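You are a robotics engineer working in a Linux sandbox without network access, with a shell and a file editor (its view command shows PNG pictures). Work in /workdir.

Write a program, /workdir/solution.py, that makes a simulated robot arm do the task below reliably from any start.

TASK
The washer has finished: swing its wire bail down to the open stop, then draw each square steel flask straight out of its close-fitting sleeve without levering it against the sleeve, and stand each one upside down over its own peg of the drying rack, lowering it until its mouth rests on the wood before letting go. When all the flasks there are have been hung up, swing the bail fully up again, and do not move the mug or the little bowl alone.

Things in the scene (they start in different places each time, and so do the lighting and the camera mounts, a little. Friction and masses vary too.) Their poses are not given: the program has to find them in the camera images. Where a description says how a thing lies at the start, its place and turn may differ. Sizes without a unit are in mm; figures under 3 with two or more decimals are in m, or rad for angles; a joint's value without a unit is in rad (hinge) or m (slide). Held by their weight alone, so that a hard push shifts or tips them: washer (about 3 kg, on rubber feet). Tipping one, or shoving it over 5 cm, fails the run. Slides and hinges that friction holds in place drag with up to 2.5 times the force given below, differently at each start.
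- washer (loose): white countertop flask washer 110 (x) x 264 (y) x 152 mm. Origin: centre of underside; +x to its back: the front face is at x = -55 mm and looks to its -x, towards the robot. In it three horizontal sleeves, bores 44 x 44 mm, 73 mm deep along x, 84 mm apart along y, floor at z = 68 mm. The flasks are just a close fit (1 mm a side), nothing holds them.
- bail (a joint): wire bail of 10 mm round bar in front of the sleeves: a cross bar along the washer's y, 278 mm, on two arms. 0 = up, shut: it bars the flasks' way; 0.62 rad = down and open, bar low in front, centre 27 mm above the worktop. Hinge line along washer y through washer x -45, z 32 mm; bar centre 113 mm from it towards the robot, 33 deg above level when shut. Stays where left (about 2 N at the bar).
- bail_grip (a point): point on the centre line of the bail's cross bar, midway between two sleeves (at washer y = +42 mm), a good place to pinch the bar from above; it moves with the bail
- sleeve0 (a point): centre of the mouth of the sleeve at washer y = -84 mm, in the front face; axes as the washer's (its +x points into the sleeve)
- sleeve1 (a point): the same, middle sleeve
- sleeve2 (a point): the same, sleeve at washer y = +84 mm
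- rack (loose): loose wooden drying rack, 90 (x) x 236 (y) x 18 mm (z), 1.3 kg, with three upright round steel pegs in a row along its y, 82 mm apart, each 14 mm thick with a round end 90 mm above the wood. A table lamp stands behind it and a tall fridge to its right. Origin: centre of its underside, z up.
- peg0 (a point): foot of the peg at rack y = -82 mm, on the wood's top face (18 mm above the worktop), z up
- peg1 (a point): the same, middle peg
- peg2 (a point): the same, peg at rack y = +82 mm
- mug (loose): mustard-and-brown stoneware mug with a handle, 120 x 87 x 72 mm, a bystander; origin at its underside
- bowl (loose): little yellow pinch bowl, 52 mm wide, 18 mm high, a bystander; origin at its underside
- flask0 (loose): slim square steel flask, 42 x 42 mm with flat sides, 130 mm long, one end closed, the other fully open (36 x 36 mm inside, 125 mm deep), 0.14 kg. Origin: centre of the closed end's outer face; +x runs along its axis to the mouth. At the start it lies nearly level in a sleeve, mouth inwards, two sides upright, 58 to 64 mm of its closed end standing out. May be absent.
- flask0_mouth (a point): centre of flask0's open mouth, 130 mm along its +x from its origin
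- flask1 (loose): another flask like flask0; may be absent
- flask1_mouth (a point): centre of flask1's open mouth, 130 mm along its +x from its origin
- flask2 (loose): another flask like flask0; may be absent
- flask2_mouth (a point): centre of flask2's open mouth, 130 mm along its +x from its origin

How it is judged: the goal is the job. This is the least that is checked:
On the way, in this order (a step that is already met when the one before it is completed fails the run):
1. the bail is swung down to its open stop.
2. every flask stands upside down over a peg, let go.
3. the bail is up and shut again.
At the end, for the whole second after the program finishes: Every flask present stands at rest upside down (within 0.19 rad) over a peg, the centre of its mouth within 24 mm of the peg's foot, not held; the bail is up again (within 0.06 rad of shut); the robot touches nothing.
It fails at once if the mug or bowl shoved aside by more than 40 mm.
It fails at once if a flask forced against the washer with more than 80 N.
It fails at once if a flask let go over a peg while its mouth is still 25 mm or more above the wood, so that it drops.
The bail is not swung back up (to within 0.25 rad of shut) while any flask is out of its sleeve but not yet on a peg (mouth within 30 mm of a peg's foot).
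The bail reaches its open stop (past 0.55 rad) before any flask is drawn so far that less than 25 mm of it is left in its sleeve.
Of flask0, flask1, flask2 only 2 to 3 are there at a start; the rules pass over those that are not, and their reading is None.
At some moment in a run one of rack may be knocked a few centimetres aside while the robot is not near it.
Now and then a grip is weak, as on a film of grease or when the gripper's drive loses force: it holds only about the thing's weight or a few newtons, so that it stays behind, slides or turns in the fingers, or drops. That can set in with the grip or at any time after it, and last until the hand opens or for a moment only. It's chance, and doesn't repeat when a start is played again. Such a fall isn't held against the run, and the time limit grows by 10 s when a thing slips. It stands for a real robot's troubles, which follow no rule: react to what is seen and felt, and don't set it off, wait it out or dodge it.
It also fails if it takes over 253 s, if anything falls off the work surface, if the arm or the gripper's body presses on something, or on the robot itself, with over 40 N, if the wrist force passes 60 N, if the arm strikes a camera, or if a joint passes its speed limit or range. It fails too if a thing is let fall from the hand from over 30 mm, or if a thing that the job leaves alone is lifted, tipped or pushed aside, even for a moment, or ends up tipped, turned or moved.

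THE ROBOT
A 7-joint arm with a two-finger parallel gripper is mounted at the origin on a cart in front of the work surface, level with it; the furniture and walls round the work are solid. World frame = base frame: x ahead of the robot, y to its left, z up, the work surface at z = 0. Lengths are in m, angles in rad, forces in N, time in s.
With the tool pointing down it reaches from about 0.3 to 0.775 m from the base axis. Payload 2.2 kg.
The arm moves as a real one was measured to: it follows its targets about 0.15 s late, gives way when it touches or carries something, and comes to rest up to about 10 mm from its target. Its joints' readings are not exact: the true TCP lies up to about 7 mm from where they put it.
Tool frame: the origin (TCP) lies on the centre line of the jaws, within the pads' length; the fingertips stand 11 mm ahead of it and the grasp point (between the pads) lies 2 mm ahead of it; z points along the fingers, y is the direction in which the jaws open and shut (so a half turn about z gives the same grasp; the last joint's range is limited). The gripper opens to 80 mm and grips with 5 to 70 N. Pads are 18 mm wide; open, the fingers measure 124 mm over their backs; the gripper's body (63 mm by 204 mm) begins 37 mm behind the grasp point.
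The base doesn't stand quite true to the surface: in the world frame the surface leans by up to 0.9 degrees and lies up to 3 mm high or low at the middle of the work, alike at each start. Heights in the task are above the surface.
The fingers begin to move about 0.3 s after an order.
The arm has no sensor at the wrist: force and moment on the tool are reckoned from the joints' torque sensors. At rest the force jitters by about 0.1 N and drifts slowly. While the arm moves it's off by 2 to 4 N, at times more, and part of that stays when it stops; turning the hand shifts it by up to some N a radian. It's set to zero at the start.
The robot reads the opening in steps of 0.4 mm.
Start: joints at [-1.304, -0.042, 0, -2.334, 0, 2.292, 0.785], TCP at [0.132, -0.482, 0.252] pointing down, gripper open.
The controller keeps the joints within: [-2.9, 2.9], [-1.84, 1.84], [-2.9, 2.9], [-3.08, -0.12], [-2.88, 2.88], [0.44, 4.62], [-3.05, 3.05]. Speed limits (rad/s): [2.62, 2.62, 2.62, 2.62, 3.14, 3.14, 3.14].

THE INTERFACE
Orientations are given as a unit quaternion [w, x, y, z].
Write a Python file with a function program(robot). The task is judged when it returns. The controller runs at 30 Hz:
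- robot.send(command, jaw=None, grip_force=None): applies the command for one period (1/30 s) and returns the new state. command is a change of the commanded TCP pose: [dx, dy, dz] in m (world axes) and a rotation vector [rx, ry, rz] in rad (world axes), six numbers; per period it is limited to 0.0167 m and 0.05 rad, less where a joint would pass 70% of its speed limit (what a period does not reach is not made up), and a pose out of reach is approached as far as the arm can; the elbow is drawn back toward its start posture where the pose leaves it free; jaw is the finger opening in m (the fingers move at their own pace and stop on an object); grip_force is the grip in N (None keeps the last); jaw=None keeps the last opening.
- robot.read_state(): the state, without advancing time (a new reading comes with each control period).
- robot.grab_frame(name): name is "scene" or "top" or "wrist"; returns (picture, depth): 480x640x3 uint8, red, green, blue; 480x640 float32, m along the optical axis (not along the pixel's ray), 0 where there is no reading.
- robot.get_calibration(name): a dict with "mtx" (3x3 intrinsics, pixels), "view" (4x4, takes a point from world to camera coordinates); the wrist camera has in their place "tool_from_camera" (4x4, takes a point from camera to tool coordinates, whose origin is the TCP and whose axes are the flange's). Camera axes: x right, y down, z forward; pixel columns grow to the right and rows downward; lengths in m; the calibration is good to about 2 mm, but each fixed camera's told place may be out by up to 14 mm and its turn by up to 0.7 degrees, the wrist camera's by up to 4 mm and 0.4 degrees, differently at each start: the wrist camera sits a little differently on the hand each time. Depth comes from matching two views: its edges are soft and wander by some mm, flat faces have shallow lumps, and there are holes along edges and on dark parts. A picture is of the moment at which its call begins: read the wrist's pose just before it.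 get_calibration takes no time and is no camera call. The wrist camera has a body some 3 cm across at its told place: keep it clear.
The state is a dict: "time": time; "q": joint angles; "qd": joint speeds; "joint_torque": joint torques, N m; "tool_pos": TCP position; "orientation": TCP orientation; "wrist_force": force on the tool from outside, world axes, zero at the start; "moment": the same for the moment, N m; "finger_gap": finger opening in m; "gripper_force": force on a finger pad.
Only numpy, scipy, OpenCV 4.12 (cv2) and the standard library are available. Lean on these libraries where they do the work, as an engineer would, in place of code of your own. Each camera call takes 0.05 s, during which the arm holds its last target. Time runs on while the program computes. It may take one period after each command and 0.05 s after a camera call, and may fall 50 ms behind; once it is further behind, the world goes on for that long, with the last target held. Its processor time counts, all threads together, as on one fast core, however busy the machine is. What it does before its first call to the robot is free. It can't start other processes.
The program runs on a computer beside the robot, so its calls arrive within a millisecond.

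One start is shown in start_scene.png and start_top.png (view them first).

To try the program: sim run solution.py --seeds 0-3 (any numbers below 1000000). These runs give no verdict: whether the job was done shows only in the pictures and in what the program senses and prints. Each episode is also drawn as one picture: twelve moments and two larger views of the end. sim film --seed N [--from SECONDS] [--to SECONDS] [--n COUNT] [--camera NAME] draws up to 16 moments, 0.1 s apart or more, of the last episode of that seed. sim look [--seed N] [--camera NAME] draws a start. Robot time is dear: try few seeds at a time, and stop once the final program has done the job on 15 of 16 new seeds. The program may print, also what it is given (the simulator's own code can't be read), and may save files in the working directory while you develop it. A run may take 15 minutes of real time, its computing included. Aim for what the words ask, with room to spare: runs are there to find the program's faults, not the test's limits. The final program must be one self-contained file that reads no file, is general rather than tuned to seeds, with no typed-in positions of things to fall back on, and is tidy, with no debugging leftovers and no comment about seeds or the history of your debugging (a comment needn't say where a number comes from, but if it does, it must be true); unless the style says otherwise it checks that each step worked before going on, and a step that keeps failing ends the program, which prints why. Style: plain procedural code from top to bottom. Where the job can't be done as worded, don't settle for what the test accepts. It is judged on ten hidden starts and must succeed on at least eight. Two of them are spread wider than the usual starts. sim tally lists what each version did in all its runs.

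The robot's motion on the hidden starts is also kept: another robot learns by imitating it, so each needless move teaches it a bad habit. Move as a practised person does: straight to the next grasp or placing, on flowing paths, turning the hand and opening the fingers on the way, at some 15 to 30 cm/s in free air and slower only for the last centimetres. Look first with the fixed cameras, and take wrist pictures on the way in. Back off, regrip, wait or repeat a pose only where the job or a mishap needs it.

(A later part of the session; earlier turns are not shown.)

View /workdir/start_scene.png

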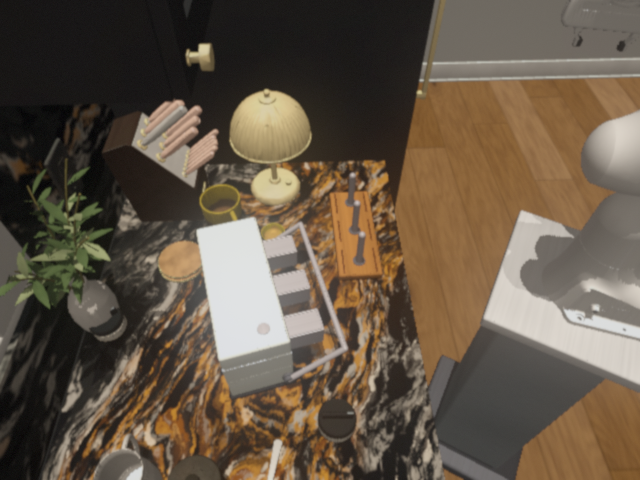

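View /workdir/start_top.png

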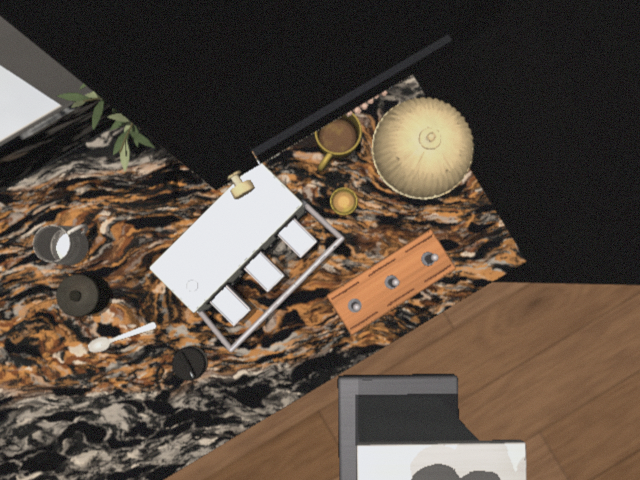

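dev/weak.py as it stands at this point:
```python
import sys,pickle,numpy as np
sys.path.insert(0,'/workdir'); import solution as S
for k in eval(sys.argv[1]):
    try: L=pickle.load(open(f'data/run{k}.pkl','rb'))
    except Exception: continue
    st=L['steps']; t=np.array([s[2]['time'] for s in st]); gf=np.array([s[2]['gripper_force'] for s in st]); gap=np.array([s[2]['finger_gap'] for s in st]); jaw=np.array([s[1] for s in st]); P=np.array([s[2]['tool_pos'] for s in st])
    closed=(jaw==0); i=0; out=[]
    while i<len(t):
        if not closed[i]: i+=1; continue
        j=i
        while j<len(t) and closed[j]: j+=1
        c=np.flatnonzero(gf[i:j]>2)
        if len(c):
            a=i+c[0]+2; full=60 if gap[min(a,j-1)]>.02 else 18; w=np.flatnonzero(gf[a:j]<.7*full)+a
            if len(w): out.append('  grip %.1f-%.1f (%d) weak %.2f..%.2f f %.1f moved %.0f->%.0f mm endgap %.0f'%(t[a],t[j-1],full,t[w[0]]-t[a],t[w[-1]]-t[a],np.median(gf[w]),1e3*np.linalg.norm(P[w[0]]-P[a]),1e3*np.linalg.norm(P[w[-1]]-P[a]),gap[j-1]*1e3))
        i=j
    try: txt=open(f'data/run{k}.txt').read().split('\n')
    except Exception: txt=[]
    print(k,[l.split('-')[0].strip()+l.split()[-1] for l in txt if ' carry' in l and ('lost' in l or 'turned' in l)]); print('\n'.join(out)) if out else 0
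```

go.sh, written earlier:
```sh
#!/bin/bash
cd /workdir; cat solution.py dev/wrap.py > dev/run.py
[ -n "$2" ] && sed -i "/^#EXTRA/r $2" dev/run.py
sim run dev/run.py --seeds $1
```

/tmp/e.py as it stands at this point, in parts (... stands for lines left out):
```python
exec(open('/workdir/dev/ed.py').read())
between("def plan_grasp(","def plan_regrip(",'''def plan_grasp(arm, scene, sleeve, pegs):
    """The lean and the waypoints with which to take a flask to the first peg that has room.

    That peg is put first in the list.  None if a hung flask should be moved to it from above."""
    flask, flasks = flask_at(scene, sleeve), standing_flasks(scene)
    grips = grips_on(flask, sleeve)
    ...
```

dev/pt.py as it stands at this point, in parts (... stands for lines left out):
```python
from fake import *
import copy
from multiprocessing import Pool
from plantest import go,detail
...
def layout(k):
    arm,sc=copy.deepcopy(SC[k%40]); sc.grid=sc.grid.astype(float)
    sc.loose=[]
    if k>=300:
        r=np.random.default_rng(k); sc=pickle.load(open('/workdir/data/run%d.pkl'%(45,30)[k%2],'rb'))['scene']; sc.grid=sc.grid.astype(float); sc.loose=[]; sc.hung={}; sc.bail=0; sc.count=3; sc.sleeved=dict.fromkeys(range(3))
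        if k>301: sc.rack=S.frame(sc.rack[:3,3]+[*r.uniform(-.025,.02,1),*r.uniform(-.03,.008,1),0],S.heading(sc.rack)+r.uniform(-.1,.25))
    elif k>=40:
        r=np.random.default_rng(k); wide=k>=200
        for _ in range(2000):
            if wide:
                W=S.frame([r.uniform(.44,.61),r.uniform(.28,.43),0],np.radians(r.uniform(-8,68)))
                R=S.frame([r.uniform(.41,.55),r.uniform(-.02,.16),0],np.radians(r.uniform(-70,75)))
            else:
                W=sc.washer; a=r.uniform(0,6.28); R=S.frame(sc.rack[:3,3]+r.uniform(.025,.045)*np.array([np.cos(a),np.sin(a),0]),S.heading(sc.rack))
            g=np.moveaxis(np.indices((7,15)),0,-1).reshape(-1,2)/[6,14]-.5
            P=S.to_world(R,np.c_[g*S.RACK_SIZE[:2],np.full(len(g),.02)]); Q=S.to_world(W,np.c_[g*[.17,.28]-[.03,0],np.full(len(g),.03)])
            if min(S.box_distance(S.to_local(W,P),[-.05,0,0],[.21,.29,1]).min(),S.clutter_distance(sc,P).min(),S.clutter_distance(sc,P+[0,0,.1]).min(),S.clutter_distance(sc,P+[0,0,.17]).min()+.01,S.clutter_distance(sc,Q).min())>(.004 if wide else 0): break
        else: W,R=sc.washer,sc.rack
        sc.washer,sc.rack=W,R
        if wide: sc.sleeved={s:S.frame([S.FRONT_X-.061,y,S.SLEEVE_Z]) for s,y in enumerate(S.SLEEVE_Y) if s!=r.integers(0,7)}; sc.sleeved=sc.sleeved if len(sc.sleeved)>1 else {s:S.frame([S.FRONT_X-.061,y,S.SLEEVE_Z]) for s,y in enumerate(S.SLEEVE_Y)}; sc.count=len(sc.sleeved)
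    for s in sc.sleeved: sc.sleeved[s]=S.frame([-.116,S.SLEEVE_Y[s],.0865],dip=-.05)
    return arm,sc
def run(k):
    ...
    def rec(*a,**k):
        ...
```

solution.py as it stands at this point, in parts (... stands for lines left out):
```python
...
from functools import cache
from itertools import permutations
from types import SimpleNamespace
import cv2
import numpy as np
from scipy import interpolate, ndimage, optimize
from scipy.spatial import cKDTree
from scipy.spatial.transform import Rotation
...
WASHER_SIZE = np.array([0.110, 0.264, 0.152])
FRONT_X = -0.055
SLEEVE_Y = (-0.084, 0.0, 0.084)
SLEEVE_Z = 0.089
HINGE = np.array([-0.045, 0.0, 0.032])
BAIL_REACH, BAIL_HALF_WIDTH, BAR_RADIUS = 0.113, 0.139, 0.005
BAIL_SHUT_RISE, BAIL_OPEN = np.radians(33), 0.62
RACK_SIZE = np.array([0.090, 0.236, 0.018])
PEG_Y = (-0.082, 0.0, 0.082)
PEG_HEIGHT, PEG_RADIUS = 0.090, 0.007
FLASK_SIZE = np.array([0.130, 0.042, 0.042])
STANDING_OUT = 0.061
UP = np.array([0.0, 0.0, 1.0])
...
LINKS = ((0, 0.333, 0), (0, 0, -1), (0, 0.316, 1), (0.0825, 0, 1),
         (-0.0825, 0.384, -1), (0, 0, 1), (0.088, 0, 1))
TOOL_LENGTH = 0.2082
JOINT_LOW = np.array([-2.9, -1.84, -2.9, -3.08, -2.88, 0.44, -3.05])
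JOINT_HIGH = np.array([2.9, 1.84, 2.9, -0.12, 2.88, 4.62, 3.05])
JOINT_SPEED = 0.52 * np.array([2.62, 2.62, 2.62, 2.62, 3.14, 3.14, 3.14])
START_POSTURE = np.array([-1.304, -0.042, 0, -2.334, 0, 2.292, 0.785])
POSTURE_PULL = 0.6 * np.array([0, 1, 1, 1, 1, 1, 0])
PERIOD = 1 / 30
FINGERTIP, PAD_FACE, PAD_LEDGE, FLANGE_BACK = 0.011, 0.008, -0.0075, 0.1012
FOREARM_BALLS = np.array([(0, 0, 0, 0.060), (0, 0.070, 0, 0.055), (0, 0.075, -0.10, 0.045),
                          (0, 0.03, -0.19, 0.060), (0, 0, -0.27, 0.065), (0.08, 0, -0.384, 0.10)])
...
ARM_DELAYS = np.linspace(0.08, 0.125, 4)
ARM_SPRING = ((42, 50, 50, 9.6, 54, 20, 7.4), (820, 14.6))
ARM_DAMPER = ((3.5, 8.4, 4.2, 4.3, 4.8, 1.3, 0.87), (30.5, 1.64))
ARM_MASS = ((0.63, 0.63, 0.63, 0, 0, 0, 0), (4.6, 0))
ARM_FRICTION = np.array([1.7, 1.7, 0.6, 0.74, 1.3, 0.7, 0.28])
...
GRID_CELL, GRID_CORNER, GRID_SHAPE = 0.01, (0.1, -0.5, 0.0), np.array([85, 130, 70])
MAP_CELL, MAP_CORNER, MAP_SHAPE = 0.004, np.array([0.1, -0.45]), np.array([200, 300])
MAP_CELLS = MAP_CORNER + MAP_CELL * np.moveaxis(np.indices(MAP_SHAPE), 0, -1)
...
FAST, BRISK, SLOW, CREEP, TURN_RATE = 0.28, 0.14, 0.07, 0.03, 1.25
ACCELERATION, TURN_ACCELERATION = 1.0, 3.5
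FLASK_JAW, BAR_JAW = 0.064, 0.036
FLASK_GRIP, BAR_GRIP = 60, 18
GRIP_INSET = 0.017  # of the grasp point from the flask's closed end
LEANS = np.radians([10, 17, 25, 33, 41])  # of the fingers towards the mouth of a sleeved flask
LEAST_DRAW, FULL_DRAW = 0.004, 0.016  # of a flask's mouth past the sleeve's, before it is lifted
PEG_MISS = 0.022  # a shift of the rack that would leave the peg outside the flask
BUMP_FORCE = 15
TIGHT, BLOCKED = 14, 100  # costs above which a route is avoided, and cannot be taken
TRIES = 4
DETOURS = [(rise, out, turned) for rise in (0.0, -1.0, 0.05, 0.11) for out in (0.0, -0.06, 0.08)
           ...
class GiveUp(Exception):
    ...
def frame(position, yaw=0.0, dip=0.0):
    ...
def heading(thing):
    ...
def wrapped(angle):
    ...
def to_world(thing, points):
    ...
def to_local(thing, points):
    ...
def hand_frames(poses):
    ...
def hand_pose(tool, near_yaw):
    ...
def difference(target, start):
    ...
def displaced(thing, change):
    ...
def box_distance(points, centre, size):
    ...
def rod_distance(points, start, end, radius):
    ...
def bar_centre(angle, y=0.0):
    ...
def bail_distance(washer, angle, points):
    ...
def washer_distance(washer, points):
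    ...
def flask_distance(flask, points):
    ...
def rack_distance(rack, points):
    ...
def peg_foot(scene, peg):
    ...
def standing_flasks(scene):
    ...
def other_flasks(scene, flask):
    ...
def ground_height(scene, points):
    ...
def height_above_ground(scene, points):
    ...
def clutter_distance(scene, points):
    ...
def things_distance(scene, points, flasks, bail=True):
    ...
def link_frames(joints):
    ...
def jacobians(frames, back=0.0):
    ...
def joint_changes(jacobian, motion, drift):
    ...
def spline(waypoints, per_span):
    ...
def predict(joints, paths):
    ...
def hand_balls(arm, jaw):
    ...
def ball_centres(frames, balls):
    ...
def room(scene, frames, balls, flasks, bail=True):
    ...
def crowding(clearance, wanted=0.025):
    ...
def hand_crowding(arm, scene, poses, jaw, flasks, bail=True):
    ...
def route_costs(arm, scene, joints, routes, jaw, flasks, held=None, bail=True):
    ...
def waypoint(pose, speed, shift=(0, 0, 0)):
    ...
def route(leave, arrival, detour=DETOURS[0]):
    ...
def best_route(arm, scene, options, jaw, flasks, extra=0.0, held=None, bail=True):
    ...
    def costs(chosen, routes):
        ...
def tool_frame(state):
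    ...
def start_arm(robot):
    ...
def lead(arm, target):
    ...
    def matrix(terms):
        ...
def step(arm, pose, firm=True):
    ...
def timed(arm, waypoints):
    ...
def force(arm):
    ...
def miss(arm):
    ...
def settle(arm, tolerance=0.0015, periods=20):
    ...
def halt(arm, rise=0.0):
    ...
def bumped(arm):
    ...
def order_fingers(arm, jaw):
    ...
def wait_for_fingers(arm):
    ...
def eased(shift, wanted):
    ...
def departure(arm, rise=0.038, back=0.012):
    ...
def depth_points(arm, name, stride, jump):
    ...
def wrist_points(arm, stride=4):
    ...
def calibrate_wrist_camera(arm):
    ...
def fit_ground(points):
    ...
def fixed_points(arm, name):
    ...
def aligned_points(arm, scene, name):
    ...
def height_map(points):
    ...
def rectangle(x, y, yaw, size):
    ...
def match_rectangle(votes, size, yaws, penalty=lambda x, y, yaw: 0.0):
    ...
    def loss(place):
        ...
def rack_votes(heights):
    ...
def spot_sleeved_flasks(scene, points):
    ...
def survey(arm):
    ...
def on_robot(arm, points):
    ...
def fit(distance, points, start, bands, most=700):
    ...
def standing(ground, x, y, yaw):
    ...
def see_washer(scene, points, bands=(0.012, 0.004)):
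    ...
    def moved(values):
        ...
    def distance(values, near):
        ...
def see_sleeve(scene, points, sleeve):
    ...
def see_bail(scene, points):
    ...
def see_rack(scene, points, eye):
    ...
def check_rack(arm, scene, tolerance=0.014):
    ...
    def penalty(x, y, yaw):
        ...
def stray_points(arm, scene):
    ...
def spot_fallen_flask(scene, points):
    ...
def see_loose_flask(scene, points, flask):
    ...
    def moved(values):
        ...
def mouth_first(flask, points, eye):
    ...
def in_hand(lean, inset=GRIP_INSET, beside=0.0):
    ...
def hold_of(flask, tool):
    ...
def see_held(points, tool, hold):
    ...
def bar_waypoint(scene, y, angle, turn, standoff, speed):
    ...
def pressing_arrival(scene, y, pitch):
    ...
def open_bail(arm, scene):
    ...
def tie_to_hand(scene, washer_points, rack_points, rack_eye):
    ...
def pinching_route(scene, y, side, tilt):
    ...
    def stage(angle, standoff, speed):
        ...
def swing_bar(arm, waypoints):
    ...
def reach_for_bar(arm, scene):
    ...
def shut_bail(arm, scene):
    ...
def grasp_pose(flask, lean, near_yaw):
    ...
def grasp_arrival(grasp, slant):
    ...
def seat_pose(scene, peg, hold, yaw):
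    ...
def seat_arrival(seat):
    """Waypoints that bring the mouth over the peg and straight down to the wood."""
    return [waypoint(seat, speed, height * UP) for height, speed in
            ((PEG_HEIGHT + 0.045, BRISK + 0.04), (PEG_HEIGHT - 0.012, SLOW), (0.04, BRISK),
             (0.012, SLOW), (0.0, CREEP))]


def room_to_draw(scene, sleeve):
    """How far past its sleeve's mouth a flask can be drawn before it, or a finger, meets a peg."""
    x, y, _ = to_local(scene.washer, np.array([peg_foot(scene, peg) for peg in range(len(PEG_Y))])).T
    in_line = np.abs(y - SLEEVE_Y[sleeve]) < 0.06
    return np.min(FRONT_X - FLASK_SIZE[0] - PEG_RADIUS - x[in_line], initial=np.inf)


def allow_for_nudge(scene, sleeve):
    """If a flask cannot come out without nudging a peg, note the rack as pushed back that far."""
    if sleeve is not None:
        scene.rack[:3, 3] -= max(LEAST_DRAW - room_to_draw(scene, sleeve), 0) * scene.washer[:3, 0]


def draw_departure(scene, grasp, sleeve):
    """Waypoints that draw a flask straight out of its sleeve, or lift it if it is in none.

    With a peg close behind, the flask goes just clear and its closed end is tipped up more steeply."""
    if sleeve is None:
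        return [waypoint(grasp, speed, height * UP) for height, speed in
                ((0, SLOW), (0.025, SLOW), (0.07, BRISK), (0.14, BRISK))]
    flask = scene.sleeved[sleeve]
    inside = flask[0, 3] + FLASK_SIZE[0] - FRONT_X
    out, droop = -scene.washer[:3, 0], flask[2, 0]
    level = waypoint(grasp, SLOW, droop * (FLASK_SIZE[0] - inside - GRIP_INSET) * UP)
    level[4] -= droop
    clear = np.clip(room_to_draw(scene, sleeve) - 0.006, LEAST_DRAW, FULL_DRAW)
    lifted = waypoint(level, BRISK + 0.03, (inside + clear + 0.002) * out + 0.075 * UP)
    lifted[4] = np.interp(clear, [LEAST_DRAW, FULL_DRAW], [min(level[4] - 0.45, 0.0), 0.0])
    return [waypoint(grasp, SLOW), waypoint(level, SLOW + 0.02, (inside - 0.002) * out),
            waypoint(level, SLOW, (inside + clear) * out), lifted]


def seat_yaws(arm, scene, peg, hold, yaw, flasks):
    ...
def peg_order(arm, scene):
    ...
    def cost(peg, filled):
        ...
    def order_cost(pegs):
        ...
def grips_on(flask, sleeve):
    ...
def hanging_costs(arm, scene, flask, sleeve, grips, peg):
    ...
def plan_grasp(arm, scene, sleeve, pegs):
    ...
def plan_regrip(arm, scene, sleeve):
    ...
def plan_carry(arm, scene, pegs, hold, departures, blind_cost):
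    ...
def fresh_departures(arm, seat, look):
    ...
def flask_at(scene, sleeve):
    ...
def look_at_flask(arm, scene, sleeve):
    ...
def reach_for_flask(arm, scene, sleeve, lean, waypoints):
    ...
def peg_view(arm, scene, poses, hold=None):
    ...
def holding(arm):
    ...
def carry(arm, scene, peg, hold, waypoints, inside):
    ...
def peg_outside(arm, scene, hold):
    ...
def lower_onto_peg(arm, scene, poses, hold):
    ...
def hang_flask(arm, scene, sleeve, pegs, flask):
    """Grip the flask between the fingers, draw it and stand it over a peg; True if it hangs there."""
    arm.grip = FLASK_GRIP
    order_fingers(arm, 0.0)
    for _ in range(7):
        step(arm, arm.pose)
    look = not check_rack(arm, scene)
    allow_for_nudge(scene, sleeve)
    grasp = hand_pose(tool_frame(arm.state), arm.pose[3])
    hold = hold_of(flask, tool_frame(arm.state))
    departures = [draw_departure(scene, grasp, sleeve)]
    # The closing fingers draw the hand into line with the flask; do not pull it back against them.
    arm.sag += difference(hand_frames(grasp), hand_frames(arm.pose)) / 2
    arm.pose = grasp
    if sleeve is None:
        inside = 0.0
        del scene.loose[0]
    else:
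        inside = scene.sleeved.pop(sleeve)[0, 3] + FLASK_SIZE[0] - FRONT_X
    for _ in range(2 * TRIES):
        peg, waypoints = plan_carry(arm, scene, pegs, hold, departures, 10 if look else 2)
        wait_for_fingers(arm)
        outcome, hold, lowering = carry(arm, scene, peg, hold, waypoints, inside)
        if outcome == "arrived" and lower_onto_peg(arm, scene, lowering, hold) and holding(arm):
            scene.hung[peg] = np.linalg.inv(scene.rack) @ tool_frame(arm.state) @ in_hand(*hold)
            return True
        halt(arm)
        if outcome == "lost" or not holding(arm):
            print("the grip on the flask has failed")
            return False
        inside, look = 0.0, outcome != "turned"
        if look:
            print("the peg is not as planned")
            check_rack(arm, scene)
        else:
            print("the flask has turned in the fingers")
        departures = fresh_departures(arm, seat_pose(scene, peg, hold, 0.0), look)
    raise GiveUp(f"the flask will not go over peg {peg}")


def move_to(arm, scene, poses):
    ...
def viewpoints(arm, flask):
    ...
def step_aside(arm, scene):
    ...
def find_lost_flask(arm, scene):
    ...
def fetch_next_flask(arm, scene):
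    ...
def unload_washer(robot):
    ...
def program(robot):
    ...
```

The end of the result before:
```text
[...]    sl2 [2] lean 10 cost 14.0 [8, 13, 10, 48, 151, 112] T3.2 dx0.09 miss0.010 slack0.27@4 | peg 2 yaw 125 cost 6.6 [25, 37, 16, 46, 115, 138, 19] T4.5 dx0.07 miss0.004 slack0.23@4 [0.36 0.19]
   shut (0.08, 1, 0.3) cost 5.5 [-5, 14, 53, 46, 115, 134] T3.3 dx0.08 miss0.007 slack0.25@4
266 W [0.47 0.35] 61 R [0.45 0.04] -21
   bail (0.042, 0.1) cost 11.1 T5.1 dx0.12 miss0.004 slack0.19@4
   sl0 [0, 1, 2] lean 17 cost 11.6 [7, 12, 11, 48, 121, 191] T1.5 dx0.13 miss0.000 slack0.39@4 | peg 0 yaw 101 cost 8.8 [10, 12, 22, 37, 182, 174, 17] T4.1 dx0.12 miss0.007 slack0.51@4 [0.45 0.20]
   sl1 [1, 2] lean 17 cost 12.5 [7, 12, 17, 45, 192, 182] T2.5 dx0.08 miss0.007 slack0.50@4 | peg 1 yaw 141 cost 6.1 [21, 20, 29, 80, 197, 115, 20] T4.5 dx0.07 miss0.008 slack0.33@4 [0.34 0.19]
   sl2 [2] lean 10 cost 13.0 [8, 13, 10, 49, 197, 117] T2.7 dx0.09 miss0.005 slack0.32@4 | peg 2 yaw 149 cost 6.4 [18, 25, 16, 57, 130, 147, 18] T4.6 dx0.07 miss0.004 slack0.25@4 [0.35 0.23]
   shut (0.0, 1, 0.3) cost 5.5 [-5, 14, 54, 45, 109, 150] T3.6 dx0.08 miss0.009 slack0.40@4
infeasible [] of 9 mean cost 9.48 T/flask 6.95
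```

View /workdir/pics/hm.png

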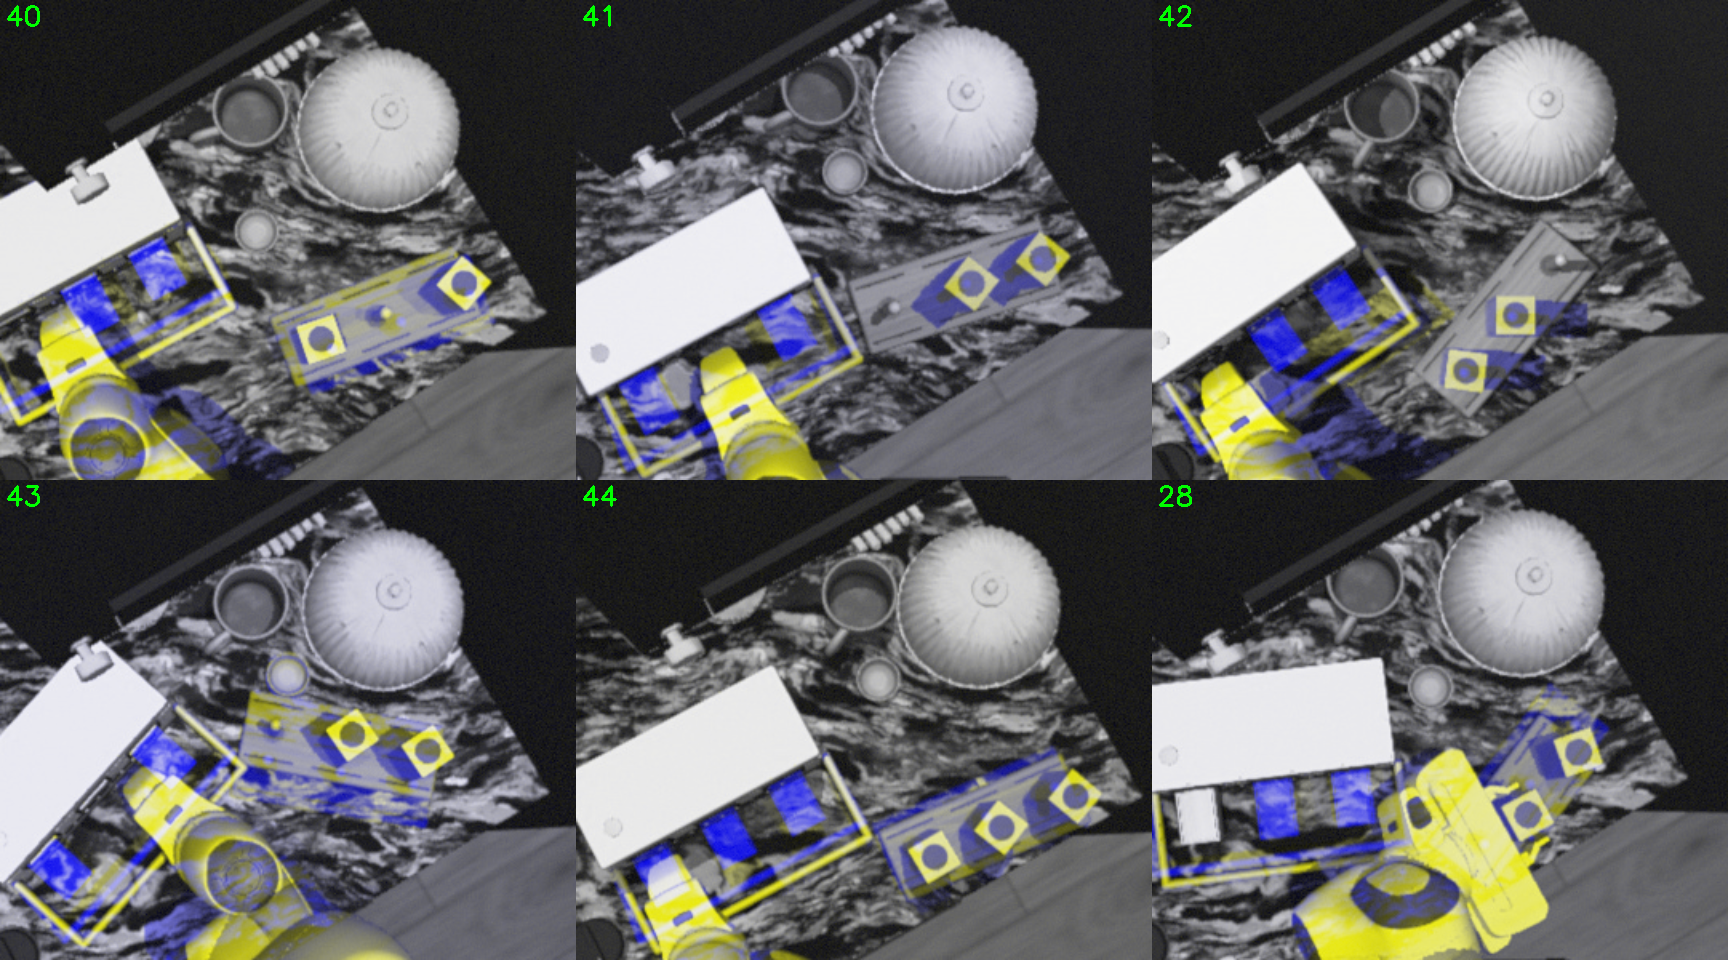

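```bash
cd /workdir && grep -E "rack|lower|carry" data/run43.txt | head -40; dev/go.sh 206,207,12,26 2>&1 | tail -32
```

```text
  3.9-  3.9 w 13 see_rack [1ms] True 517.5 89.4 3.2 y-10.40
  8.6-  8.6 w 25 check_rack [70ms] True 517.5 89.4 3.2 y-10.40
  8.6-  8.6 w 25 plan_carry [263ms] peg 0 yaw 112 cost 7.0
 10.5- 10.5 w 32 see_rack [4ms] True 518.6 89.9 2.5 y-9.81
 11.0- 11.0 w 35 see_rack [2ms] True 519.1 89.9 3.0 y-10.34
 11.2- 11.2 w 36 see_rack [0ms] True 518.9 89.5 3.6 y-10.68
 12.1- 12.1 w 41 see_rack [4ms] True 518.9 89.5 3.6 y-10.68
  8.9- 12.4 w 42 carry [772ms] arrived
 12.4- 12.4 w 43 check_rack [65ms] True 518.9 89.5 3.6 y-10.68
 14.1- 14.1 w 50 check_rack [102ms] True 518.9 89.5 3.6 y-10.68
 12.4- 14.1 w 50 lower_onto_peg [439ms] True h -3.5 F [ 0.4 -1.3  1.8]
 18.3- 18.3 w 63 check_rack [69ms] True 518.9 89.5 3.6 y-10.68
 18.3- 18.3 w 63 plan_carry [263ms] peg 1 yaw 112 cost 6.2
 20.1- 20.1 w 72 see_rack [4ms] True 518.9 89.5 3.6 y-10.68
 18.6- 20.1 w 72 carry [289ms] turned
 20.3- 20.3 w 72 plan_carry [239ms] peg 1 yaw 104 cost 8.4
 20.5- 20.5 w 74 see_rack [0ms] True 518.9 89.5 3.6 y-10.68
 20.8- 20.8 w 76 see_rack [4ms] True 518.9 89.5 3.6 y-10.68
 20.3- 20.8 w 76 carry [194ms] turned
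 20.9- 20.9 w 76 plan_carry [177ms] peg 1 yaw 104 cost 12.5
 21.2- 21.2 w 77 see_rack [4ms] True 518.9 89.5 3.6 y-10.68
 21.5- 21.5 w 78 see_rack [0ms] True 518.9 89.5 3.6 y-10.68
 21.9- 21.9 w 80 see_rack [0ms] True 518.9 89.5 3.6 y-10.68
 22.2- 22.2 w 81 see_rack [0ms] True 518.9 89.5 3.6 y-10.68
 22.6- 22.6 w 82 see_rack [4ms] True 518.9 89.5 3.6 y-10.68
 22.9- 22.9 w 84 see_rack [4ms] True 518.9 89.5 3.6 y-10.68
 23.3- 23.3 w 86 see_rack [0ms] False 553.1 80.1 2.0 y-11.76
 20.9- 23.3 w 86 carry [553ms] rack
 23.4- 23.4 w 88 check_rack [101ms] True 553.1 80.1 2.0 y-11.76
 23.4- 23.4 w 88 plan_carry [436ms] peg 1 yaw 124 cost 4.2
 23.7- 23.7 w 90 see_rack [0ms] True 553.9 80.4 2.5 y-11.95
 24.1- 24.1 w 92 see_rack [4ms] True 553.9 81.3 2.4 y-11.95
 24.4- 24.4 w 94 see_rack [4ms] True 554.0 81.3 2.5 y-12.08
 24.8- 24.8 w 95 see_rack [0ms] True 554.9 80.5 2.4 y-11.80
 24.9- 24.9 w 96 see_rack [0ms] True 554.9 81.0 2.6 y-11.82
 25.2- 25.2 w 98 see_rack [4ms] True 555.6 79.7 2.9 y-12.00
 25.3- 25.3 w 99 see_rack [0ms] True 556.0 80.2 3.2 y-11.60
 25.7- 25.7 w101 see_rack [4ms] True 556.0 80.2 3.2 y-11.60
 25.9- 25.9 w102 see_rack [4ms] True 555.0 80.3 2.4 y-11.60
 23.4- 26.2 w102 carry [761ms] arrived
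seed 206: ran (35.88 s, 1.57 s of it while the program computed)
  peaks (forces smoothed over 0.04 s; joint_speed as a share of its limit): {'wrist_N': 13.61, 'joint_speed': 0.55}
  printed:
    the grip on the flask has failed
    2 flasks hung up and the bail shut
    log 61
seed 207: ran (45.51 s, 1.84 s of it while the program computed)
  peaks (forces smoothed over 0.04 s; joint_speed as a share of its limit): {'wrist_N': 13.71, 'joint_speed': 0.59}
  printed:
    the rack has moved by 38 mm
    3 flasks hung up and the bail shut
    log 62
seed 12: ran (37.55 s, 1.85 s of it while the program computed)
  peaks (forces smoothed over 0.04 s; joint_speed as a share of its limit): {'wrist_N': 16.41, 'joint_speed': 0.55}
  printed:
    the peg is not as planned
    the peg is not as planned
    2 flasks hung up and the bail shut
    log 60
seed 26: ran (35.16 s, 1.46 s of it while the program computed)
  peaks (forces smoothed over 0.04 s; joint_speed as a share of its limit): {'wrist_N': 11.9, 'joint_speed': 0.69}
  printed:
    the rack has moved by 32 mm
    2 flasks hung up and the bail shut
    log 59
seed 12 drawn, picture: /workdir/pics/film_112_12.png
seed 26 drawn, picture: /workdir/pics/film_112_26.png
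seed 206 drawn, picture: /workdir/pics/film_112_206.png
seed 207 drawn, picture: /workdir/pics/film_112_207.png
4 run
```

```bash
cd /workdir && for n in 59 60 61; do echo == $n; grep -E "survey|rack|lower|carry|held|sleeve|grasp" data/run$n.txt | head -50; done; python dev/weak.py "range(59,63)"
```

```text
== 59
  0.0-  0.0 w  5 survey [542ms] W 468.5 324.1 0.0 y50.18 R 461.8 68.8 0.0 y50.31 [0, 2]
  3.8-  3.8 w 11 see_rack [4ms] True 477.1 55.8 0.8 y51.42
  5.8-  5.8 w 16 plan_grasp [367ms] lean 17 pegs [1, 2, 0]
  7.5-  7.5 w 19 see_sleeve [0ms] -117.0 -84.0 87.8 y0.00 dip -1.5
  8.6-  8.6 w 21 check_rack [44ms] True 477.1 55.8 0.8 y51.42
  8.6-  8.6 w 21 plan_carry [184ms] peg 1 yaw 170
 10.6- 10.6 w 26 see_held [11ms] 17.0 15.3 0.6
 10.6- 10.6 w 26 see_rack [4ms] True 476.4 55.1 0.8 y51.42
 11.6- 11.6 w 28 see_held [8ms] 17.0 15.3 0.7
 11.6- 11.6 w 28 see_rack [0ms] True 477.5 55.2 1.8 y52.11
 12.8- 12.8 w 30 see_held [8ms] 16.9 15.3 0.8
 12.8- 12.8 w 30 see_rack [4ms] True 477.5 55.2 1.8 y52.11
  9.0- 13.1 w 30 carry [441ms] arrived
 13.1- 13.1 w 32 check_rack [55ms] True 477.5 55.2 1.8 y52.11
 14.8- 14.8 w 37 check_rack [42ms] True 477.5 55.2 1.8 y52.11
 13.1- 14.8 w 37 lower_onto_peg [242ms] True h -4.0 F [ 1.4 -1.5 -0.3]
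 15.0- 15.0 w 38 plan_grasp [319ms] lean 10 pegs [2, 0]
 18.7- 18.7 w 43 see_sleeve [4ms] -117.4 84.0 87.7 y0.00 dip -1.9
 19.6- 19.6 w 44 check_rack [44ms] False 505.5 40.3 1.8 y52.54
 19.6- 19.6 w 45 plan_carry [222ms] peg 2 yaw 138
 21.5- 21.5 w 48 see_held [12ms] 10.1 16.2 -1.0
 21.5- 21.5 w 48 see_rack [0ms] True 505.5 40.3 1.8 y52.54
 22.9- 22.9 w 50 see_held [11ms] 10.3 16.2 -0.7
 22.9- 22.9 w 50 see_rack [0ms] True 503.4 44.5 1.8 y52.54
 23.4- 23.4 w 51 see_held [10ms] 10.2 16.2 -0.8
 23.4- 23.4 w 51 see_rack [4ms] True 503.4 44.5 1.8 y52.54
 19.9- 23.7 w 51 carry [414ms] arrived
 23.7- 23.7 w 53 check_rack [55ms] True 503.4 44.5 1.8 y52.54
 25.4- 25.4 w 58 check_rack [47ms] True 503.4 44.5 1.8 y52.54
 23.7- 25.4 w 58 lower_onto_peg [258ms] True h -4.4 F [-2.  -0.8  3.7]
 29.1- 29.1 w 65 check_rack [46ms] True 503.4 44.5 1.8 y52.54
== 60
  0.0-  0.0 w  5 survey [516ms] W 566.8 380.8 0.0 y40.89 R 473.1 102.6 0.0 y-8.38 [0, 2]
  4.1-  4.1 w 11 see_rack [4ms] True 477.4 101.8 1.2 y-8.32
  6.2-  6.2 w 15 plan_grasp [383ms] lean 17 pegs [0, 1, 2]
  7.8-  7.8 w 18 see_sleeve [0ms] -117.5 -84.0 87.7 y0.00 dip -1.6
  8.8-  8.8 w 20 check_rack [49ms] True 471.3 96.5 1.0 y-8.32
  8.8-  8.8 w 20 plan_carry [215ms] peg 0 yaw 113
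 10.7- 10.7 w 24 see_held [11ms] 16.9 16.1 0.8
 10.7- 10.7 w 24 see_rack [4ms] True 470.4 95.7 1.0 y-8.32
 12.3- 12.3 w 27 see_held [12ms] 17.0 16.1 0.8
 12.3- 12.3 w 27 see_rack [4ms] True 470.4 95.7 1.0 y-8.32
  9.2- 12.6 w 27 carry [387ms] arrived
 12.6- 12.6 w 28 check_rack [41ms] True 470.4 95.7 1.0 y-8.32
 12.6- 13.1 w 29 lower_onto_peg [76ms] False h 85.2 F [-5.6  3.9 12.7]
 13.2- 13.2 w 30 check_rack [40ms] True 470.4 95.7 1.0 y-8.32
 13.2- 13.2 w 30 plan_carry [219ms] peg 0 yaw 151
 14.4- 14.4 w 32 see_held [10ms] 16.8 16.1 0.8
 14.4- 14.4 w 32 see_rack [4ms] False 492.0 117.3 1.0 y-8.32
 13.2- 14.4 w 32 carry [154ms] rack
 14.6- 14.6 w 33 check_rack [45ms] True 492.0 117.3 1.0 y-8.32
 14.6- 14.6 w 33 plan_carry [207ms] peg 0 yaw 152
 14.8- 14.8 w 34 see_held [11ms] 16.9 16.1 0.8
 14.8- 14.8 w 34 see_rack [4ms] True 493.0 117.8 1.5 y-8.32
 16.0- 16.0 w 37 see_held [8ms] 16.9 16.1 0.8
 16.0- 16.0 w 37 see_rack [4ms] True 485.2 117.4 1.7 y-4.33
 16.9- 16.9 w 38 see_held [10ms] 16.9 16.1 1.0
 16.9- 16.9 w 38 see_rack [4ms] True 485.2 117.4 1.7 y-4.33
 14.6- 17.2 w 39 carry [308ms] arrived
 17.2- 17.2 w 39 check_rack [53ms] True 485.2 117.4 1.7 y-4.33
 18.9- 18.9 w 43 check_rack [52ms] True 485.2 117.4 1.7 y-4.33
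 17.2- 18.9 w 43 lower_onto_peg [254ms] True h -3.3 F [-0.8  1.6  3.3]
 19.0- 19.0 w 43 plan_grasp [344ms] lean 25 pegs [1, 2]
 22.7- 22.7 w 48 see_sleeve [0ms] -116.7 84.0 87.9 y0.00 dip -1.6
 23.6- 23.6 w 50 check_rack [54ms] True 485.2 117.4 1.7 y-4.33
 23.6- 23.6 w 50 plan_carry [221ms] peg 1 yaw 121
 25.5- 25.5 w 54 see_held [12ms] 24.9 15.6 -1.2
 25.5- 25.5 w 54 see_rack [0ms] True 485.2 117.4 1.7 y-4.33
 26.5- 26.5 w 56 see_held [12ms] 24.8 15.6 -1.2
 26.5- 26.5 w 56 see_rack [4ms] True 484.3 118.0 1.4 y-4.33
 27.2- 27.2 w 58 see_held [12ms] 24.7 15.6 -1.2
 27.2- 27.2 w 58 see_rack [0ms] True 484.3 118.0 1.4 y-4.33
 23.9- 27.5 w 58 carry [432ms] arrived
 27.5- 27.5 w 59 check_rack [54ms] True 484.3 118.0 1.4 y-4.33
 29.1- 29.1 w 63 check_rack [53ms] True 484.3 118.0 1.4 y-4.33
 27.5- 29.1 w 63 lower_onto_peg [258ms] True h -1.3 F [-2.6  1.7  4.8]
 32.5- 32.5 w 68 check_rack [49ms] True 484.3 118.0 1.4 y-4.33
== 61
  0.0-  0.0 w  2 survey [564ms] W 538.6 340.5 0.0 y41.59 R 457.5 136.8 0.0 y30.49 [1, 2]
  4.2-  4.2 w  9 see_rack [4ms] True 467.8 137.8 1.3 y30.85
  6.2-  6.2 w 14 plan_grasp [351ms] lean 17 pegs [0, 2, 1]
  7.8-  7.8 w 17 see_sleeve [4ms] -116.6 0.0 87.6 y0.00 dip -1.8
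  9.0-  9.0 w 20 check_rack [38ms] True 458.6 129.4 1.1 y30.85
  9.0-  9.0 w 20 plan_carry [188ms] peg 0 yaw 155
 10.8- 10.8 w 23 see_held [11ms] 17.1 15.9 1.0
 10.8- 10.8 w 23 see_rack [0ms] True 463.7 132.5 0.8 y30.85
 11.4- 11.4 w 25 see_held [10ms] 17.0 15.9 0.9
 11.4- 11.4 w 25 see_rack [0ms] True 465.1 133.1 1.2 y36.09
 13.0- 13.0 w 29 see_held [10ms] 17.0 15.9 1.0
 13.0- 13.0 w 29 see_rack [4ms] True 465.1 133.1 1.2 y36.09
  9.3- 13.2 w 29 carry [399ms] arrived
 13.2- 13.2 w 31 check_rack [49ms] True 465.1 133.1 1.2 y36.09
 14.9- 14.9 w 35 check_rack [55ms] True 465.1 133.1 1.2 y36.09
 13.2- 14.9 w 35 lower_onto_peg [248ms] True h -2.3 F [ 0.5 -0.2  2.4]
 15.1- 15.1 w 36 plan_grasp [333ms] lean 17 pegs [2, 1]
 18.6- 18.6 w 41 see_sleeve [4ms] -116.7 84.0 87.6 y0.00 dip -1.7
 19.5- 19.5 w 43 check_rack [54ms] True 465.1 133.1 1.2 y36.09
 19.5- 19.5 w 44 plan_carry [231ms] peg 2 yaw 122
 19.9- 20.1 w 45 carry [50ms] lost
 20.8- 20.8 w 46 see_sleeve [0ms] -109.0 84.0 87.6 y0.00 dip -1.8
 21.6- 21.6 w 48 check_rack [47ms] True 465.1 133.1 1.2 y36.09
 21.6- 21.6 w 48 plan_carry [215ms] peg 2 yaw 123
 23.6- 23.6 w 52 see_held [8ms] 17.1 17.0 -0.1
 23.6- 23.6 w 52 see_rack [0ms] True 461.5 132.5 0.1 y36.09
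 24.3- 24.3 w 54 see_held [7ms] 17.0 17.0 -0.2
 24.3- 24.3 w 54 see_rack [0ms] True 464.5 133.5 0.4 y37.70
 25.4- 25.4 w 56 see_held [10ms] 17.1 17.0 0.0
 25.4- 25.4 w 56 see_rack [4ms] True 464.5 133.5 0.4 y37.70
 22.0- 25.6 w 56 carry [421ms] arrived
 25.6- 25.6 w 58 check_rack [53ms] True 464.5 133.5 0.4 y37.70
 27.2- 27.2 w 63 check_rack [47ms] True 464.5 133.5 0.4 y37.70
 25.6- 27.2 w 63 lower_onto_peg [246ms] True h -2.3 F [-0.3 -1.3  5.1]
 30.7- 30.7 w 70 check_rack [55ms] True 464.5 133.5 0.4 y37.70
59 []
60 []
61 ['19.9lost']
  grip 19.9-20.2 (60) weak 0.13..0.23 f 7.9 moved 0->0 mm endgap 42
62 []
```

```bash
cd /workdir && python - <<'E'
exec(open('/workdir/dev/ed.py').read())
between('def room_to_draw','def draw_departure','''def room_to_draw(scene, sleeve):
    """For each peg, how far out of its sleeve a flask can come before it, or a finger, meets it."""
    x, y, _ = to_local(scene.washer, np.array([peg_foot(scene, peg) for peg in range(len(PEG_Y))])).T
    return np.where(np.abs(y - SLEEVE_Y[sleeve]) < 0.06, FRONT_X - FLASK_SIZE[0] - PEG_RADIUS - x, np.inf)


def allow_for_nudge(scene, sleeve):
    """Whether a flask cannot come out without nudging a peg; if so, note where that leaves the rack."""
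    if sleeve is None:
        return False
    spare = room_to_draw(scene, sleeve)
    peg, out = np.argmin(spare), -scene.washer[:3, 0]
    lever = np.cross(PEG_Y[peg] * scene.rack[:3, 1], out)[2]
    turn = lever * 12 / np.sum(RACK_SIZE[:2] ** 2)
    slide = max(LEAST_DRAW - spare[peg], 0) / (1 + lever * turn)
    scene.rack = displaced(scene.rack, slide * np.r_[out, turn * UP])
    return spare[peg] < FULL_DRAW


''')
rep('np.clip(room_to_draw(scene, sleeve) - 0.006,','np.clip(room_to_draw(scene, sleeve).min() - 0.006,')
rep('''    look = not check_rack(arm, scene)
    allow_for_nudge(scene, sleeve)
''','''    look = not check_rack(arm, scene)
    look |= allow_for_nudge(scene, sleeve)
''')
rep('''    """Whether a flask cannot come out without nudging a peg; if so, note where that leaves the rack."""
''','''    """Whether drawing a flask may touch a peg; if it must, note how that slides and turns the rack."""
''')
save()
E
cd dev; export OMP_NUM_THREADS=1
python - <<'E'
import re
s=open('pt.py').read()
if 'k>=400' not in s:
    s=s.replace("    if k>=300:\n","""    if k>=400:
        r=np.random.default_rng(k); sc=pickle.load(open('/workdir/data/run%d.pkl'%(61,60,59,29)[k%4],'rb'))['scene']; sc.grid=sc.grid.astype(float); sc.loose=[]; sc.hung={}; sc.bail=0; sc.sleeved=dict.fromkeys([(0,1,2),(0,1),(1,2),(0,1,2)][r.integers(4)]); sc.count=len(sc.sleeved)
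        sc.rack=S.frame(sc.rack[:3,3]+sc.washer[:3,1]*r.uniform(-.02,.04),S.heading(sc.rack)+r.uniform(-.15,.15))
        P=S.to_local(sc.washer,np.array([S.peg_foot(sc,p) for p in range(3)])); P=P[np.abs(P[:,1])<.17]
        if len(P): sc.rack[:3,3]+=sc.washer[:3,0]*(-r.uniform(.176,.2)-P[:,0].max())
    elif k>=300:
""")
    open('pt.py','w').write(s)
E
python pt.py "range(400,448)" 30
```

```text
400 W [0.55 0.34] 42 R [0.46 0.16] 46
   bail (0.115, 0.1) cost 55.7 T5.4 dx0.13 miss0.006 slack0.22@4
   sl0 [0, 1, 2] lean 17 cost 14.4 [7, 12, 9, 44, 109, 227] T1.8 dx0.10 miss0.001 slack0.50@4 | peg 0 yaw 170 cost 8.5 [18, 11, 26, 39, 172, 169, 11] T5.0 dx0.11 miss0.009 slack0.29@5 [0.46 0.25]
   sl1 [1, 2] lean 17 cost 15.9 [7, 12, 16, 47, 192, 178] T3.4 dx0.08 miss0.010 slack0.29@5 | peg 1 yaw 170 cost 9.2 [23, 10, 26, 46, 184, 135, 9] T5.0 dx0.09 miss0.007 slack0.36@4 [0.42 0.23]
   sl2 [2] lean 17 cost 13.4 [8, 12, 16, 55, 184, 137] T3.3 dx0.09 miss0.010 slack0.35@4 | peg 2 yaw 122 cost 6.7 [25, 10, 29, 38, 175, 182, 17] T4.5 dx0.08 miss0.004 slack0.37@4 [0.34 0.21]
   shut (0.112, 1, 0.3) cost 5.4 [-5, 11, 57, 41, 70, 201] T3.2 dx0.11 miss0.006 slack0.46@4
406 W [0.48 0.31] 49 R [0.53 0.05] 61
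   bail (0.042, 0.1) cost 11.7 T5.0 dx0.09 miss0.004 slack0.20@4
   sl0 [0, 1, 2] lean 25 cost 25.1 [7, 12, 12, 46, 134, 169] T1.8 dx0.07 miss0.001 slack0.32@4 | peg 1 yaw 129 cost 13.1 [2, 4, 16, 23, 170, 197, 10] T4.8 dx0.07 miss0.016 slack0.40@4 [0.93 0.24]
   sl1 [0, 2] lean 10 cost 14.0 [7, 13, 8, 30, 173, 206] T2.6 dx0.10 miss0.004 slack0.43@4 | peg 2 yaw 137 cost 6.7 [25, 23, 16, 41, 152, 140, 17] T4.6 dx0.07 miss0.004 slack0.27@4 [0.73 0.24]
   GIVEUP there is no room to hang the flask on any free peg
   shut (0.112, -1, 0.3) cost 5.7 [7, 11, 22, 60, 141, 116] T3.4 dx0.07 miss0.002 slack0.20@4
407 W [0.52 0.39] 56 R [0.5  0.17] 61
   bail (0.084, 0.1) cost 82.7 T5.3 dx0.13 miss0.005 slack0.22@4
   sl0 [0, 1, 2] lean 17 cost 15.6 [7, 10, 9, 45, 125, 227] T1.6 dx0.13 miss0.001 slack0.51@4 | peg 0 yaw 176 cost 10.2 [6, 12, 11, 34, 152, 212, 11] T4.9 dx0.14 miss0.009 slack0.19@5 [0.48 0.21]
   sl1 [1, 2] lean 17 cost 15.8 [7, 12, 13, 43, 161, 223] T3.3 dx0.09 miss0.011 slack0.19@5 | peg 1 yaw 128 cost 8.9 [10, 11, 13, 20, 122, 223, 12] T4.3 dx0.10 miss0.007 slack0.50@4 [0.38 0.24]
   sl2 [2] lean 17 cost 12.0 [8, 12, 15, 23, 122, 237] T2.7 dx0.08 miss0.006 slack0.53@4 | peg 2 yaw 128 cost 5.9 [25, 18, 30, 28, 158, 180, 17] T4.4 dx0.07 miss0.005 slack0.36@4 [0.39 0.24]
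   shut (0.08, 1, 0.3) cost 5.3 [-5, 12, 57, 31, 90, 196] T3.3 dx0.09 miss0.008 slack0.44@4
416 W [0.55 0.34] 42 R [0.46 0.14] 33
   bail (0.115, 0.1) cost 115.2 T5.4 dx0.13 miss0.006 slack0.22@4
   sl1 [0, 2, 1] lean 17 cost 13.7 [7, 12, 7, 44, 115, 214] T1.5 dx0.07 miss0.001 slack0.46@4 | peg 0 yaw 162 cost 8.8 [14, 11, 27, 41, 160, 159, 8] T4.9 dx0.10 miss0.012 slack0.44@4 [0.42 0.20]
   sl2 [2, 1] lean 17 cost 13.5 [8, 12, 15, 49, 176, 162] T3.3 dx0.10 miss0.010 slack0.43@4 | peg 2 yaw 122 cost 6.4 [25, 11, 28, 33, 167, 181, 16] T4.5 dx0.08 miss0.004 slack0.37@4 [0.35 0.38]
   shut (0.112, 1, 0.3) cost 5.4 [-5, 11, 56, 36, 78, 201] T3.2 dx0.11 miss0.006 slack0.46@4
420 W [0.55 0.34] 42 R [0.45 0.17] 46
   bail (0.042, 0.1) cost 54.5 T5.2 dx0.14 miss0.005 slack0.23@4
   sl1 [1, 2, 0] lean 17 cost 14.1 [7, -4, 12, 33, 87, 216] T1.3 dx0.07 miss0.001 slack0.46@4 | peg 1 yaw -78 cost 9.5 [8, 10, 28, 25, 75, 204, 11] T4.8 dx0.10 miss0.005 slack0.44@4 [0.40 0.21]
   sl2 [2, 0] lean 17 cost 14.5 [8, 12, 15, 17, 73, 231] T3.2 dx0.08 miss0.006 slack0.55@4 | peg 2 yaw 122 cost 7.0 [15, 10, 30, 34, 175, 174, 16] T4.5 dx0.07 miss0.004 slack0.38@4 [0.41 0.27]
   shut (0.112, 1, 0.3) cost 5.6 [-5, 11, 57, 23, 59, 201] T3.2 dx0.10 miss0.007 slack0.46@4
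423 W [0.52 0.39] 56 R [0.49 0.18] 61
   bail (0.042, 0.1) cost 66.7 T5.3 dx0.15 miss0.005 slack0.21@4
   sl1 [0, 2, 1] lean 17 cost 14.5 [7, -4, 11, 41, 101, 229] T1.3 dx0.09 miss0.001 slack0.51@4 | peg 0 yaw 176 cost 10.1 [14, 12, 11, 34, 143, 210, 11] T5.0 dx0.10 miss0.015 slack0.24@5 [0.48 0.34]
   sl2 [2, 1] lean 17 cost 13.6 [8, 12, 13, 43, 168, 217] T3.3 dx0.09 miss0.012 slack0.24@5 | peg 2 yaw 136 cost 6.4 [25, 11, 28, 35, 178, 178, 17] T4.5 dx0.07 miss0.004 slack0.36@4 [0.42 0.22]
   shut (0.112, 1, 0.3) cost 5.3 [-5, 12, 55, 38, 99, 187] T3.2 dx0.09 miss0.007 slack0.41@4
427 W [0.52 0.39] 56 R [0.46 0.19] 58
   bail (0.042, 0.1) cost 44.1 T5.3 dx0.15 miss0.005 slack0.21@4
   sl0 [0, 1, 2] lean 17 cost 13.4 [7, -2, 13, 34, 91, 243] T1.5 dx0.13 miss0.001 slack0.55@4 | peg 0 yaw 176 cost 8.7 [9, 13, 19, 35, 157, 190, 10] T4.9 dx0.14 miss0.008 slack0.27@5 [0.70 0.22]
   sl1 [1, 2] lean 17 cost 15.2 [7, 12, 18, 44, 182, 199] T3.3 dx0.09 miss0.010 slack0.27@5 | peg 1 yaw 176 cost 9.5 [11, 11, 19, 41, 196, 136, 11] T4.9 dx0.10 miss0.007 slack0.40@4 [0.38 0.23]
   sl2 [2] lean 17 cost 13.0 [8, 12, 18, 50, 196, 151] T3.3 dx0.09 miss0.009 slack0.39@4 | peg 2 yaw 136 cost 6.5 [19, 11, 32, 38, 187, 179, 17] T4.5 dx0.07 miss0.005 slack0.36@4 [0.40 0.26]
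   shut (0.112, 1, 0.3) cost 5.3 [-5, 12, 59, 26, 79, 187] T3.2 dx0.09 miss0.008 slack0.41@4
431 W [0.52 0.39] 56 R [0.47 0.19] 54
   bail (-0.042, 0.1) cost 215.2 T5.2 dx0.17 miss0.006 slack0.24@4
   sl0 [0, 1, 2] lean 17 cost 13.0 [7, -5, 15, 36, 86, 272] T1.3 dx0.13 miss0.001 slack0.65@4 | peg 0 yaw 176 cost 8.1 [12, 11, 24, 37, 152, 190, 11] T4.9 dx0.14 miss0.009 slack0.24@5 [0.48 0.22]
   sl1 [1, 2] lean 17 cost 15.1 [7, 12, 16, 45, 182, 199] T3.3 dx0.09 miss0.010 slack0.24@5 | peg 1 yaw 176 cost 8.7 [13, 12, 23, 43, 188, 148, 10] T4.9 dx0.10 miss0.007 slack0.41@4 [0.41 0.26]
   sl2 [2] lean 17 cost 12.8 [8, 12, 16, 52, 196, 154] T3.3 dx0.09 miss0.010 slack0.40@4 | peg 2 yaw 136 cost 6.3 [25, 12, 32, 35, 182, 179, 17] T4.5 dx0.07 miss0.005 slack0.36@4 [0.40 0.23]
   shut (0.112, 1, 0.3) cost 5.3 [-5, 12, 57, 33, 86, 187] T3.2 dx0.09 miss0.007 slack0.41@4
432 W [0.55 0.34] 42 R [0.45 0.14] 31
   bail (0.115, 0.1) cost 84.3 T5.4 dx0.13 miss0.006 slack0.22@4
   sl0 [0, 1, 2] lean 17 cost 12.9 [7, 10, 8, 44, 113, 227] T1.8 dx0.10 miss0.001 slack0.50@4 | peg 0 yaw 154 cost 7.5 [23, 11, 23, 38, 176, 152, 15] T4.8 dx0.11 miss0.005 slack0.42@4 [0.48 0.25]
   sl1 [1, 2] lean 17 cost 15.4 [7, 12, 15, 46, 190, 152] T3.1 dx0.08 miss0.007 slack0.42@4 | peg 1 yaw 154 cost 8.9 [18, 11, 22, 45, 184, 135, 9] T4.7 dx0.09 miss0.006 slack0.39@4 [0.42 0.21]
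   sl2 [2] lean 17 cost 13.1 [8, 12, 15, 53, 177, 138] T3.1 dx0.09 miss0.006 slack0.40@4 | peg 2 yaw 122 cost 6.4 [25, 11, 30, 33, 175, 182, 16] T4.5 dx0.08 miss0.004 slack0.37@4 [0.34 0.21]
   shut (0.112, 1, 0.3) cost 5.4 [-5, 11, 57, 35, 75, 201] T3.2 dx0.11 miss0.006 slack0.46@4
439 W [0.52 0.39] 56 R [0.48 0.18] 60
   bail (0.042, 0.1) cost 47.2 T5.3 dx0.15 miss0.005 slack0.21@4
   sl0 [0, 2, 1] lean 17 cost 13.8 [7, 1, 15, 43, 99, 243] T1.5 dx0.13 miss0.001 slack0.55@4 | peg 0 yaw 176 cost 8.6 [16, 13, 15, 34, 152, 203, 11] T4.9 dx0.14 miss0.009 slack0.22@5 [0.47 0.23]
   sl1 [2, 1] lean 17 cost 14.2 [8, 12, 16, 43, 175, 214] T3.3 dx0.09 miss0.010 slack0.22@5 | peg 2 yaw 128 cost 7.7 [19, 12, 31, 27, 161, 224, 12] T4.3 dx0.10 miss0.007 slack0.50@4 [0.43 0.25]
   shut (0.112, 1, 0.3) cost 5.3 [-5, 12, 58, 30, 96, 187] T3.2 dx0.09 miss0.008 slack0.41@4
440 W [0.55 0.34] 42 R [0.47 0.12] 36
   bail (-0.042, 0.1) cost 42.1 T5.1 dx0.16 miss0.005 slack0.19@4
   sl0 [0, 1, 2] lean 17 cost 14.6 [7, -2, 10, 31, 87, 245] T1.3 dx0.10 miss0.001 slack0.56@4 | peg 0 yaw 154 cost 8.9 [8, 11, 18, 35, 175, 175, 11] T4.8 dx0.12 miss0.006 slack0.50@4 [0.50 0.25]
   sl1 [1, 2] lean 10 cost 17.6 [7, 13, 10, 44, 180, 176] T3.1 dx0.14 miss0.007 slack0.49@4 | peg 1 yaw -150 cost 10.2 [5, 15, 16, 56, 129, 173, 12] T5.8 dx0.14 miss0.013 slack0.18@5 [0.43 0.24]
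   sl2 [2] lean 17 cost 13.5 [8, 12, 16, 59, 132, 163] T4.1 dx0.08 miss0.015 slack0.18@5 | peg 2 yaw 122 cost 6.0 [25, 22, 29, 33, 166, 177, 16] T4.5 dx0.07 miss0.004 slack0.38@4 [0.37 0.21]
   shut (0.08, 1, 0.3) cost 5.4 [-5, 11, 57, 35, 79, 203] T3.2 dx0.10 miss0.007 slack0.46@4
443 W [0.52 0.39] 56 R [0.49 0.17] 56
   bail (0.042, 0.1) cost 33.2 T5.3 dx0.15 miss0.005 slack0.21@4
   sl0 [0, 1, 2] lean 17 cost 13.9 [7, -2, 13, 41, 104, 243] T1.5 dx0.13 miss0.001 slack0.55@4 | peg 0 yaw 176 cost 8.5 [12, 11, 19, 36, 152, 203, 11] T4.9 dx0.14 miss0.009 slack0.20@5 [0.48 0.23]
   sl1 [1, 2] lean 17 cost 15.6 [7, 12, 15, 44, 171, 214] T3.3 dx0.09 miss0.011 slack0.20@5 | peg 1 yaw 176 cost 8.7 [11, 12, 19, 42, 179, 160, 11] T4.9 dx0.10 miss0.007 slack0.38@5 [0.45 0.25]
   sl2 [2] lean 17 cost 12.9 [8, 12, 15, 51, 190, 168] T3.3 dx0.09 miss0.010 slack0.38@5 | peg 2 yaw 136 cost 6.2 [25, 13, 30, 35, 177, 178, 17] T4.5 dx0.07 miss0.005 slack0.36@4 [0.36 0.21]
   shut (0.112, 1, 0.3) cost 5.3 [-5, 12, 56, 38, 103, 187] T3.2 dx0.09 miss0.007 slack0.41@4
447 W [0.52 0.39] 56 R [0.47 0.18] 51
   bail (0.084, 0.1) cost 191.0 T5.3 dx0.13 miss0.005 slack0.22@4
   sl0 [0, 2, 1] lean 17 cost 13.8 [7, -8, 13, 44, 114, 227] T1.6 dx0.13 miss0.001 slack0.51@4 | peg 0 yaw 176 cost 8.3 [21, 11, 25, 39, 152, 190, 12] T4.9 dx0.14 miss0.009 slack0.21@5 [0.49 0.23]
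   sl1 [2, 1] lean 17 cost 14.6 [8, 12, 16, 47, 187, 200] T3.3 dx0.09 miss0.011 slack0.21@5 | peg 2 yaw 136 cost 7.9 [20, 11, 30, 35, 180, 212, 12] T4.4 dx0.10 miss0.007 slack0.50@4 [0.34 0.20]
   shut (0.112, 1, 0.3) cost 5.3 [-5, 12, 57, 37, 93, 187] T3.2 dx0.09 miss0.007 slack0.41@4
infeasible [406, 416, 431, 447] of 48 mean cost 11.96 T/flask 7.14
```

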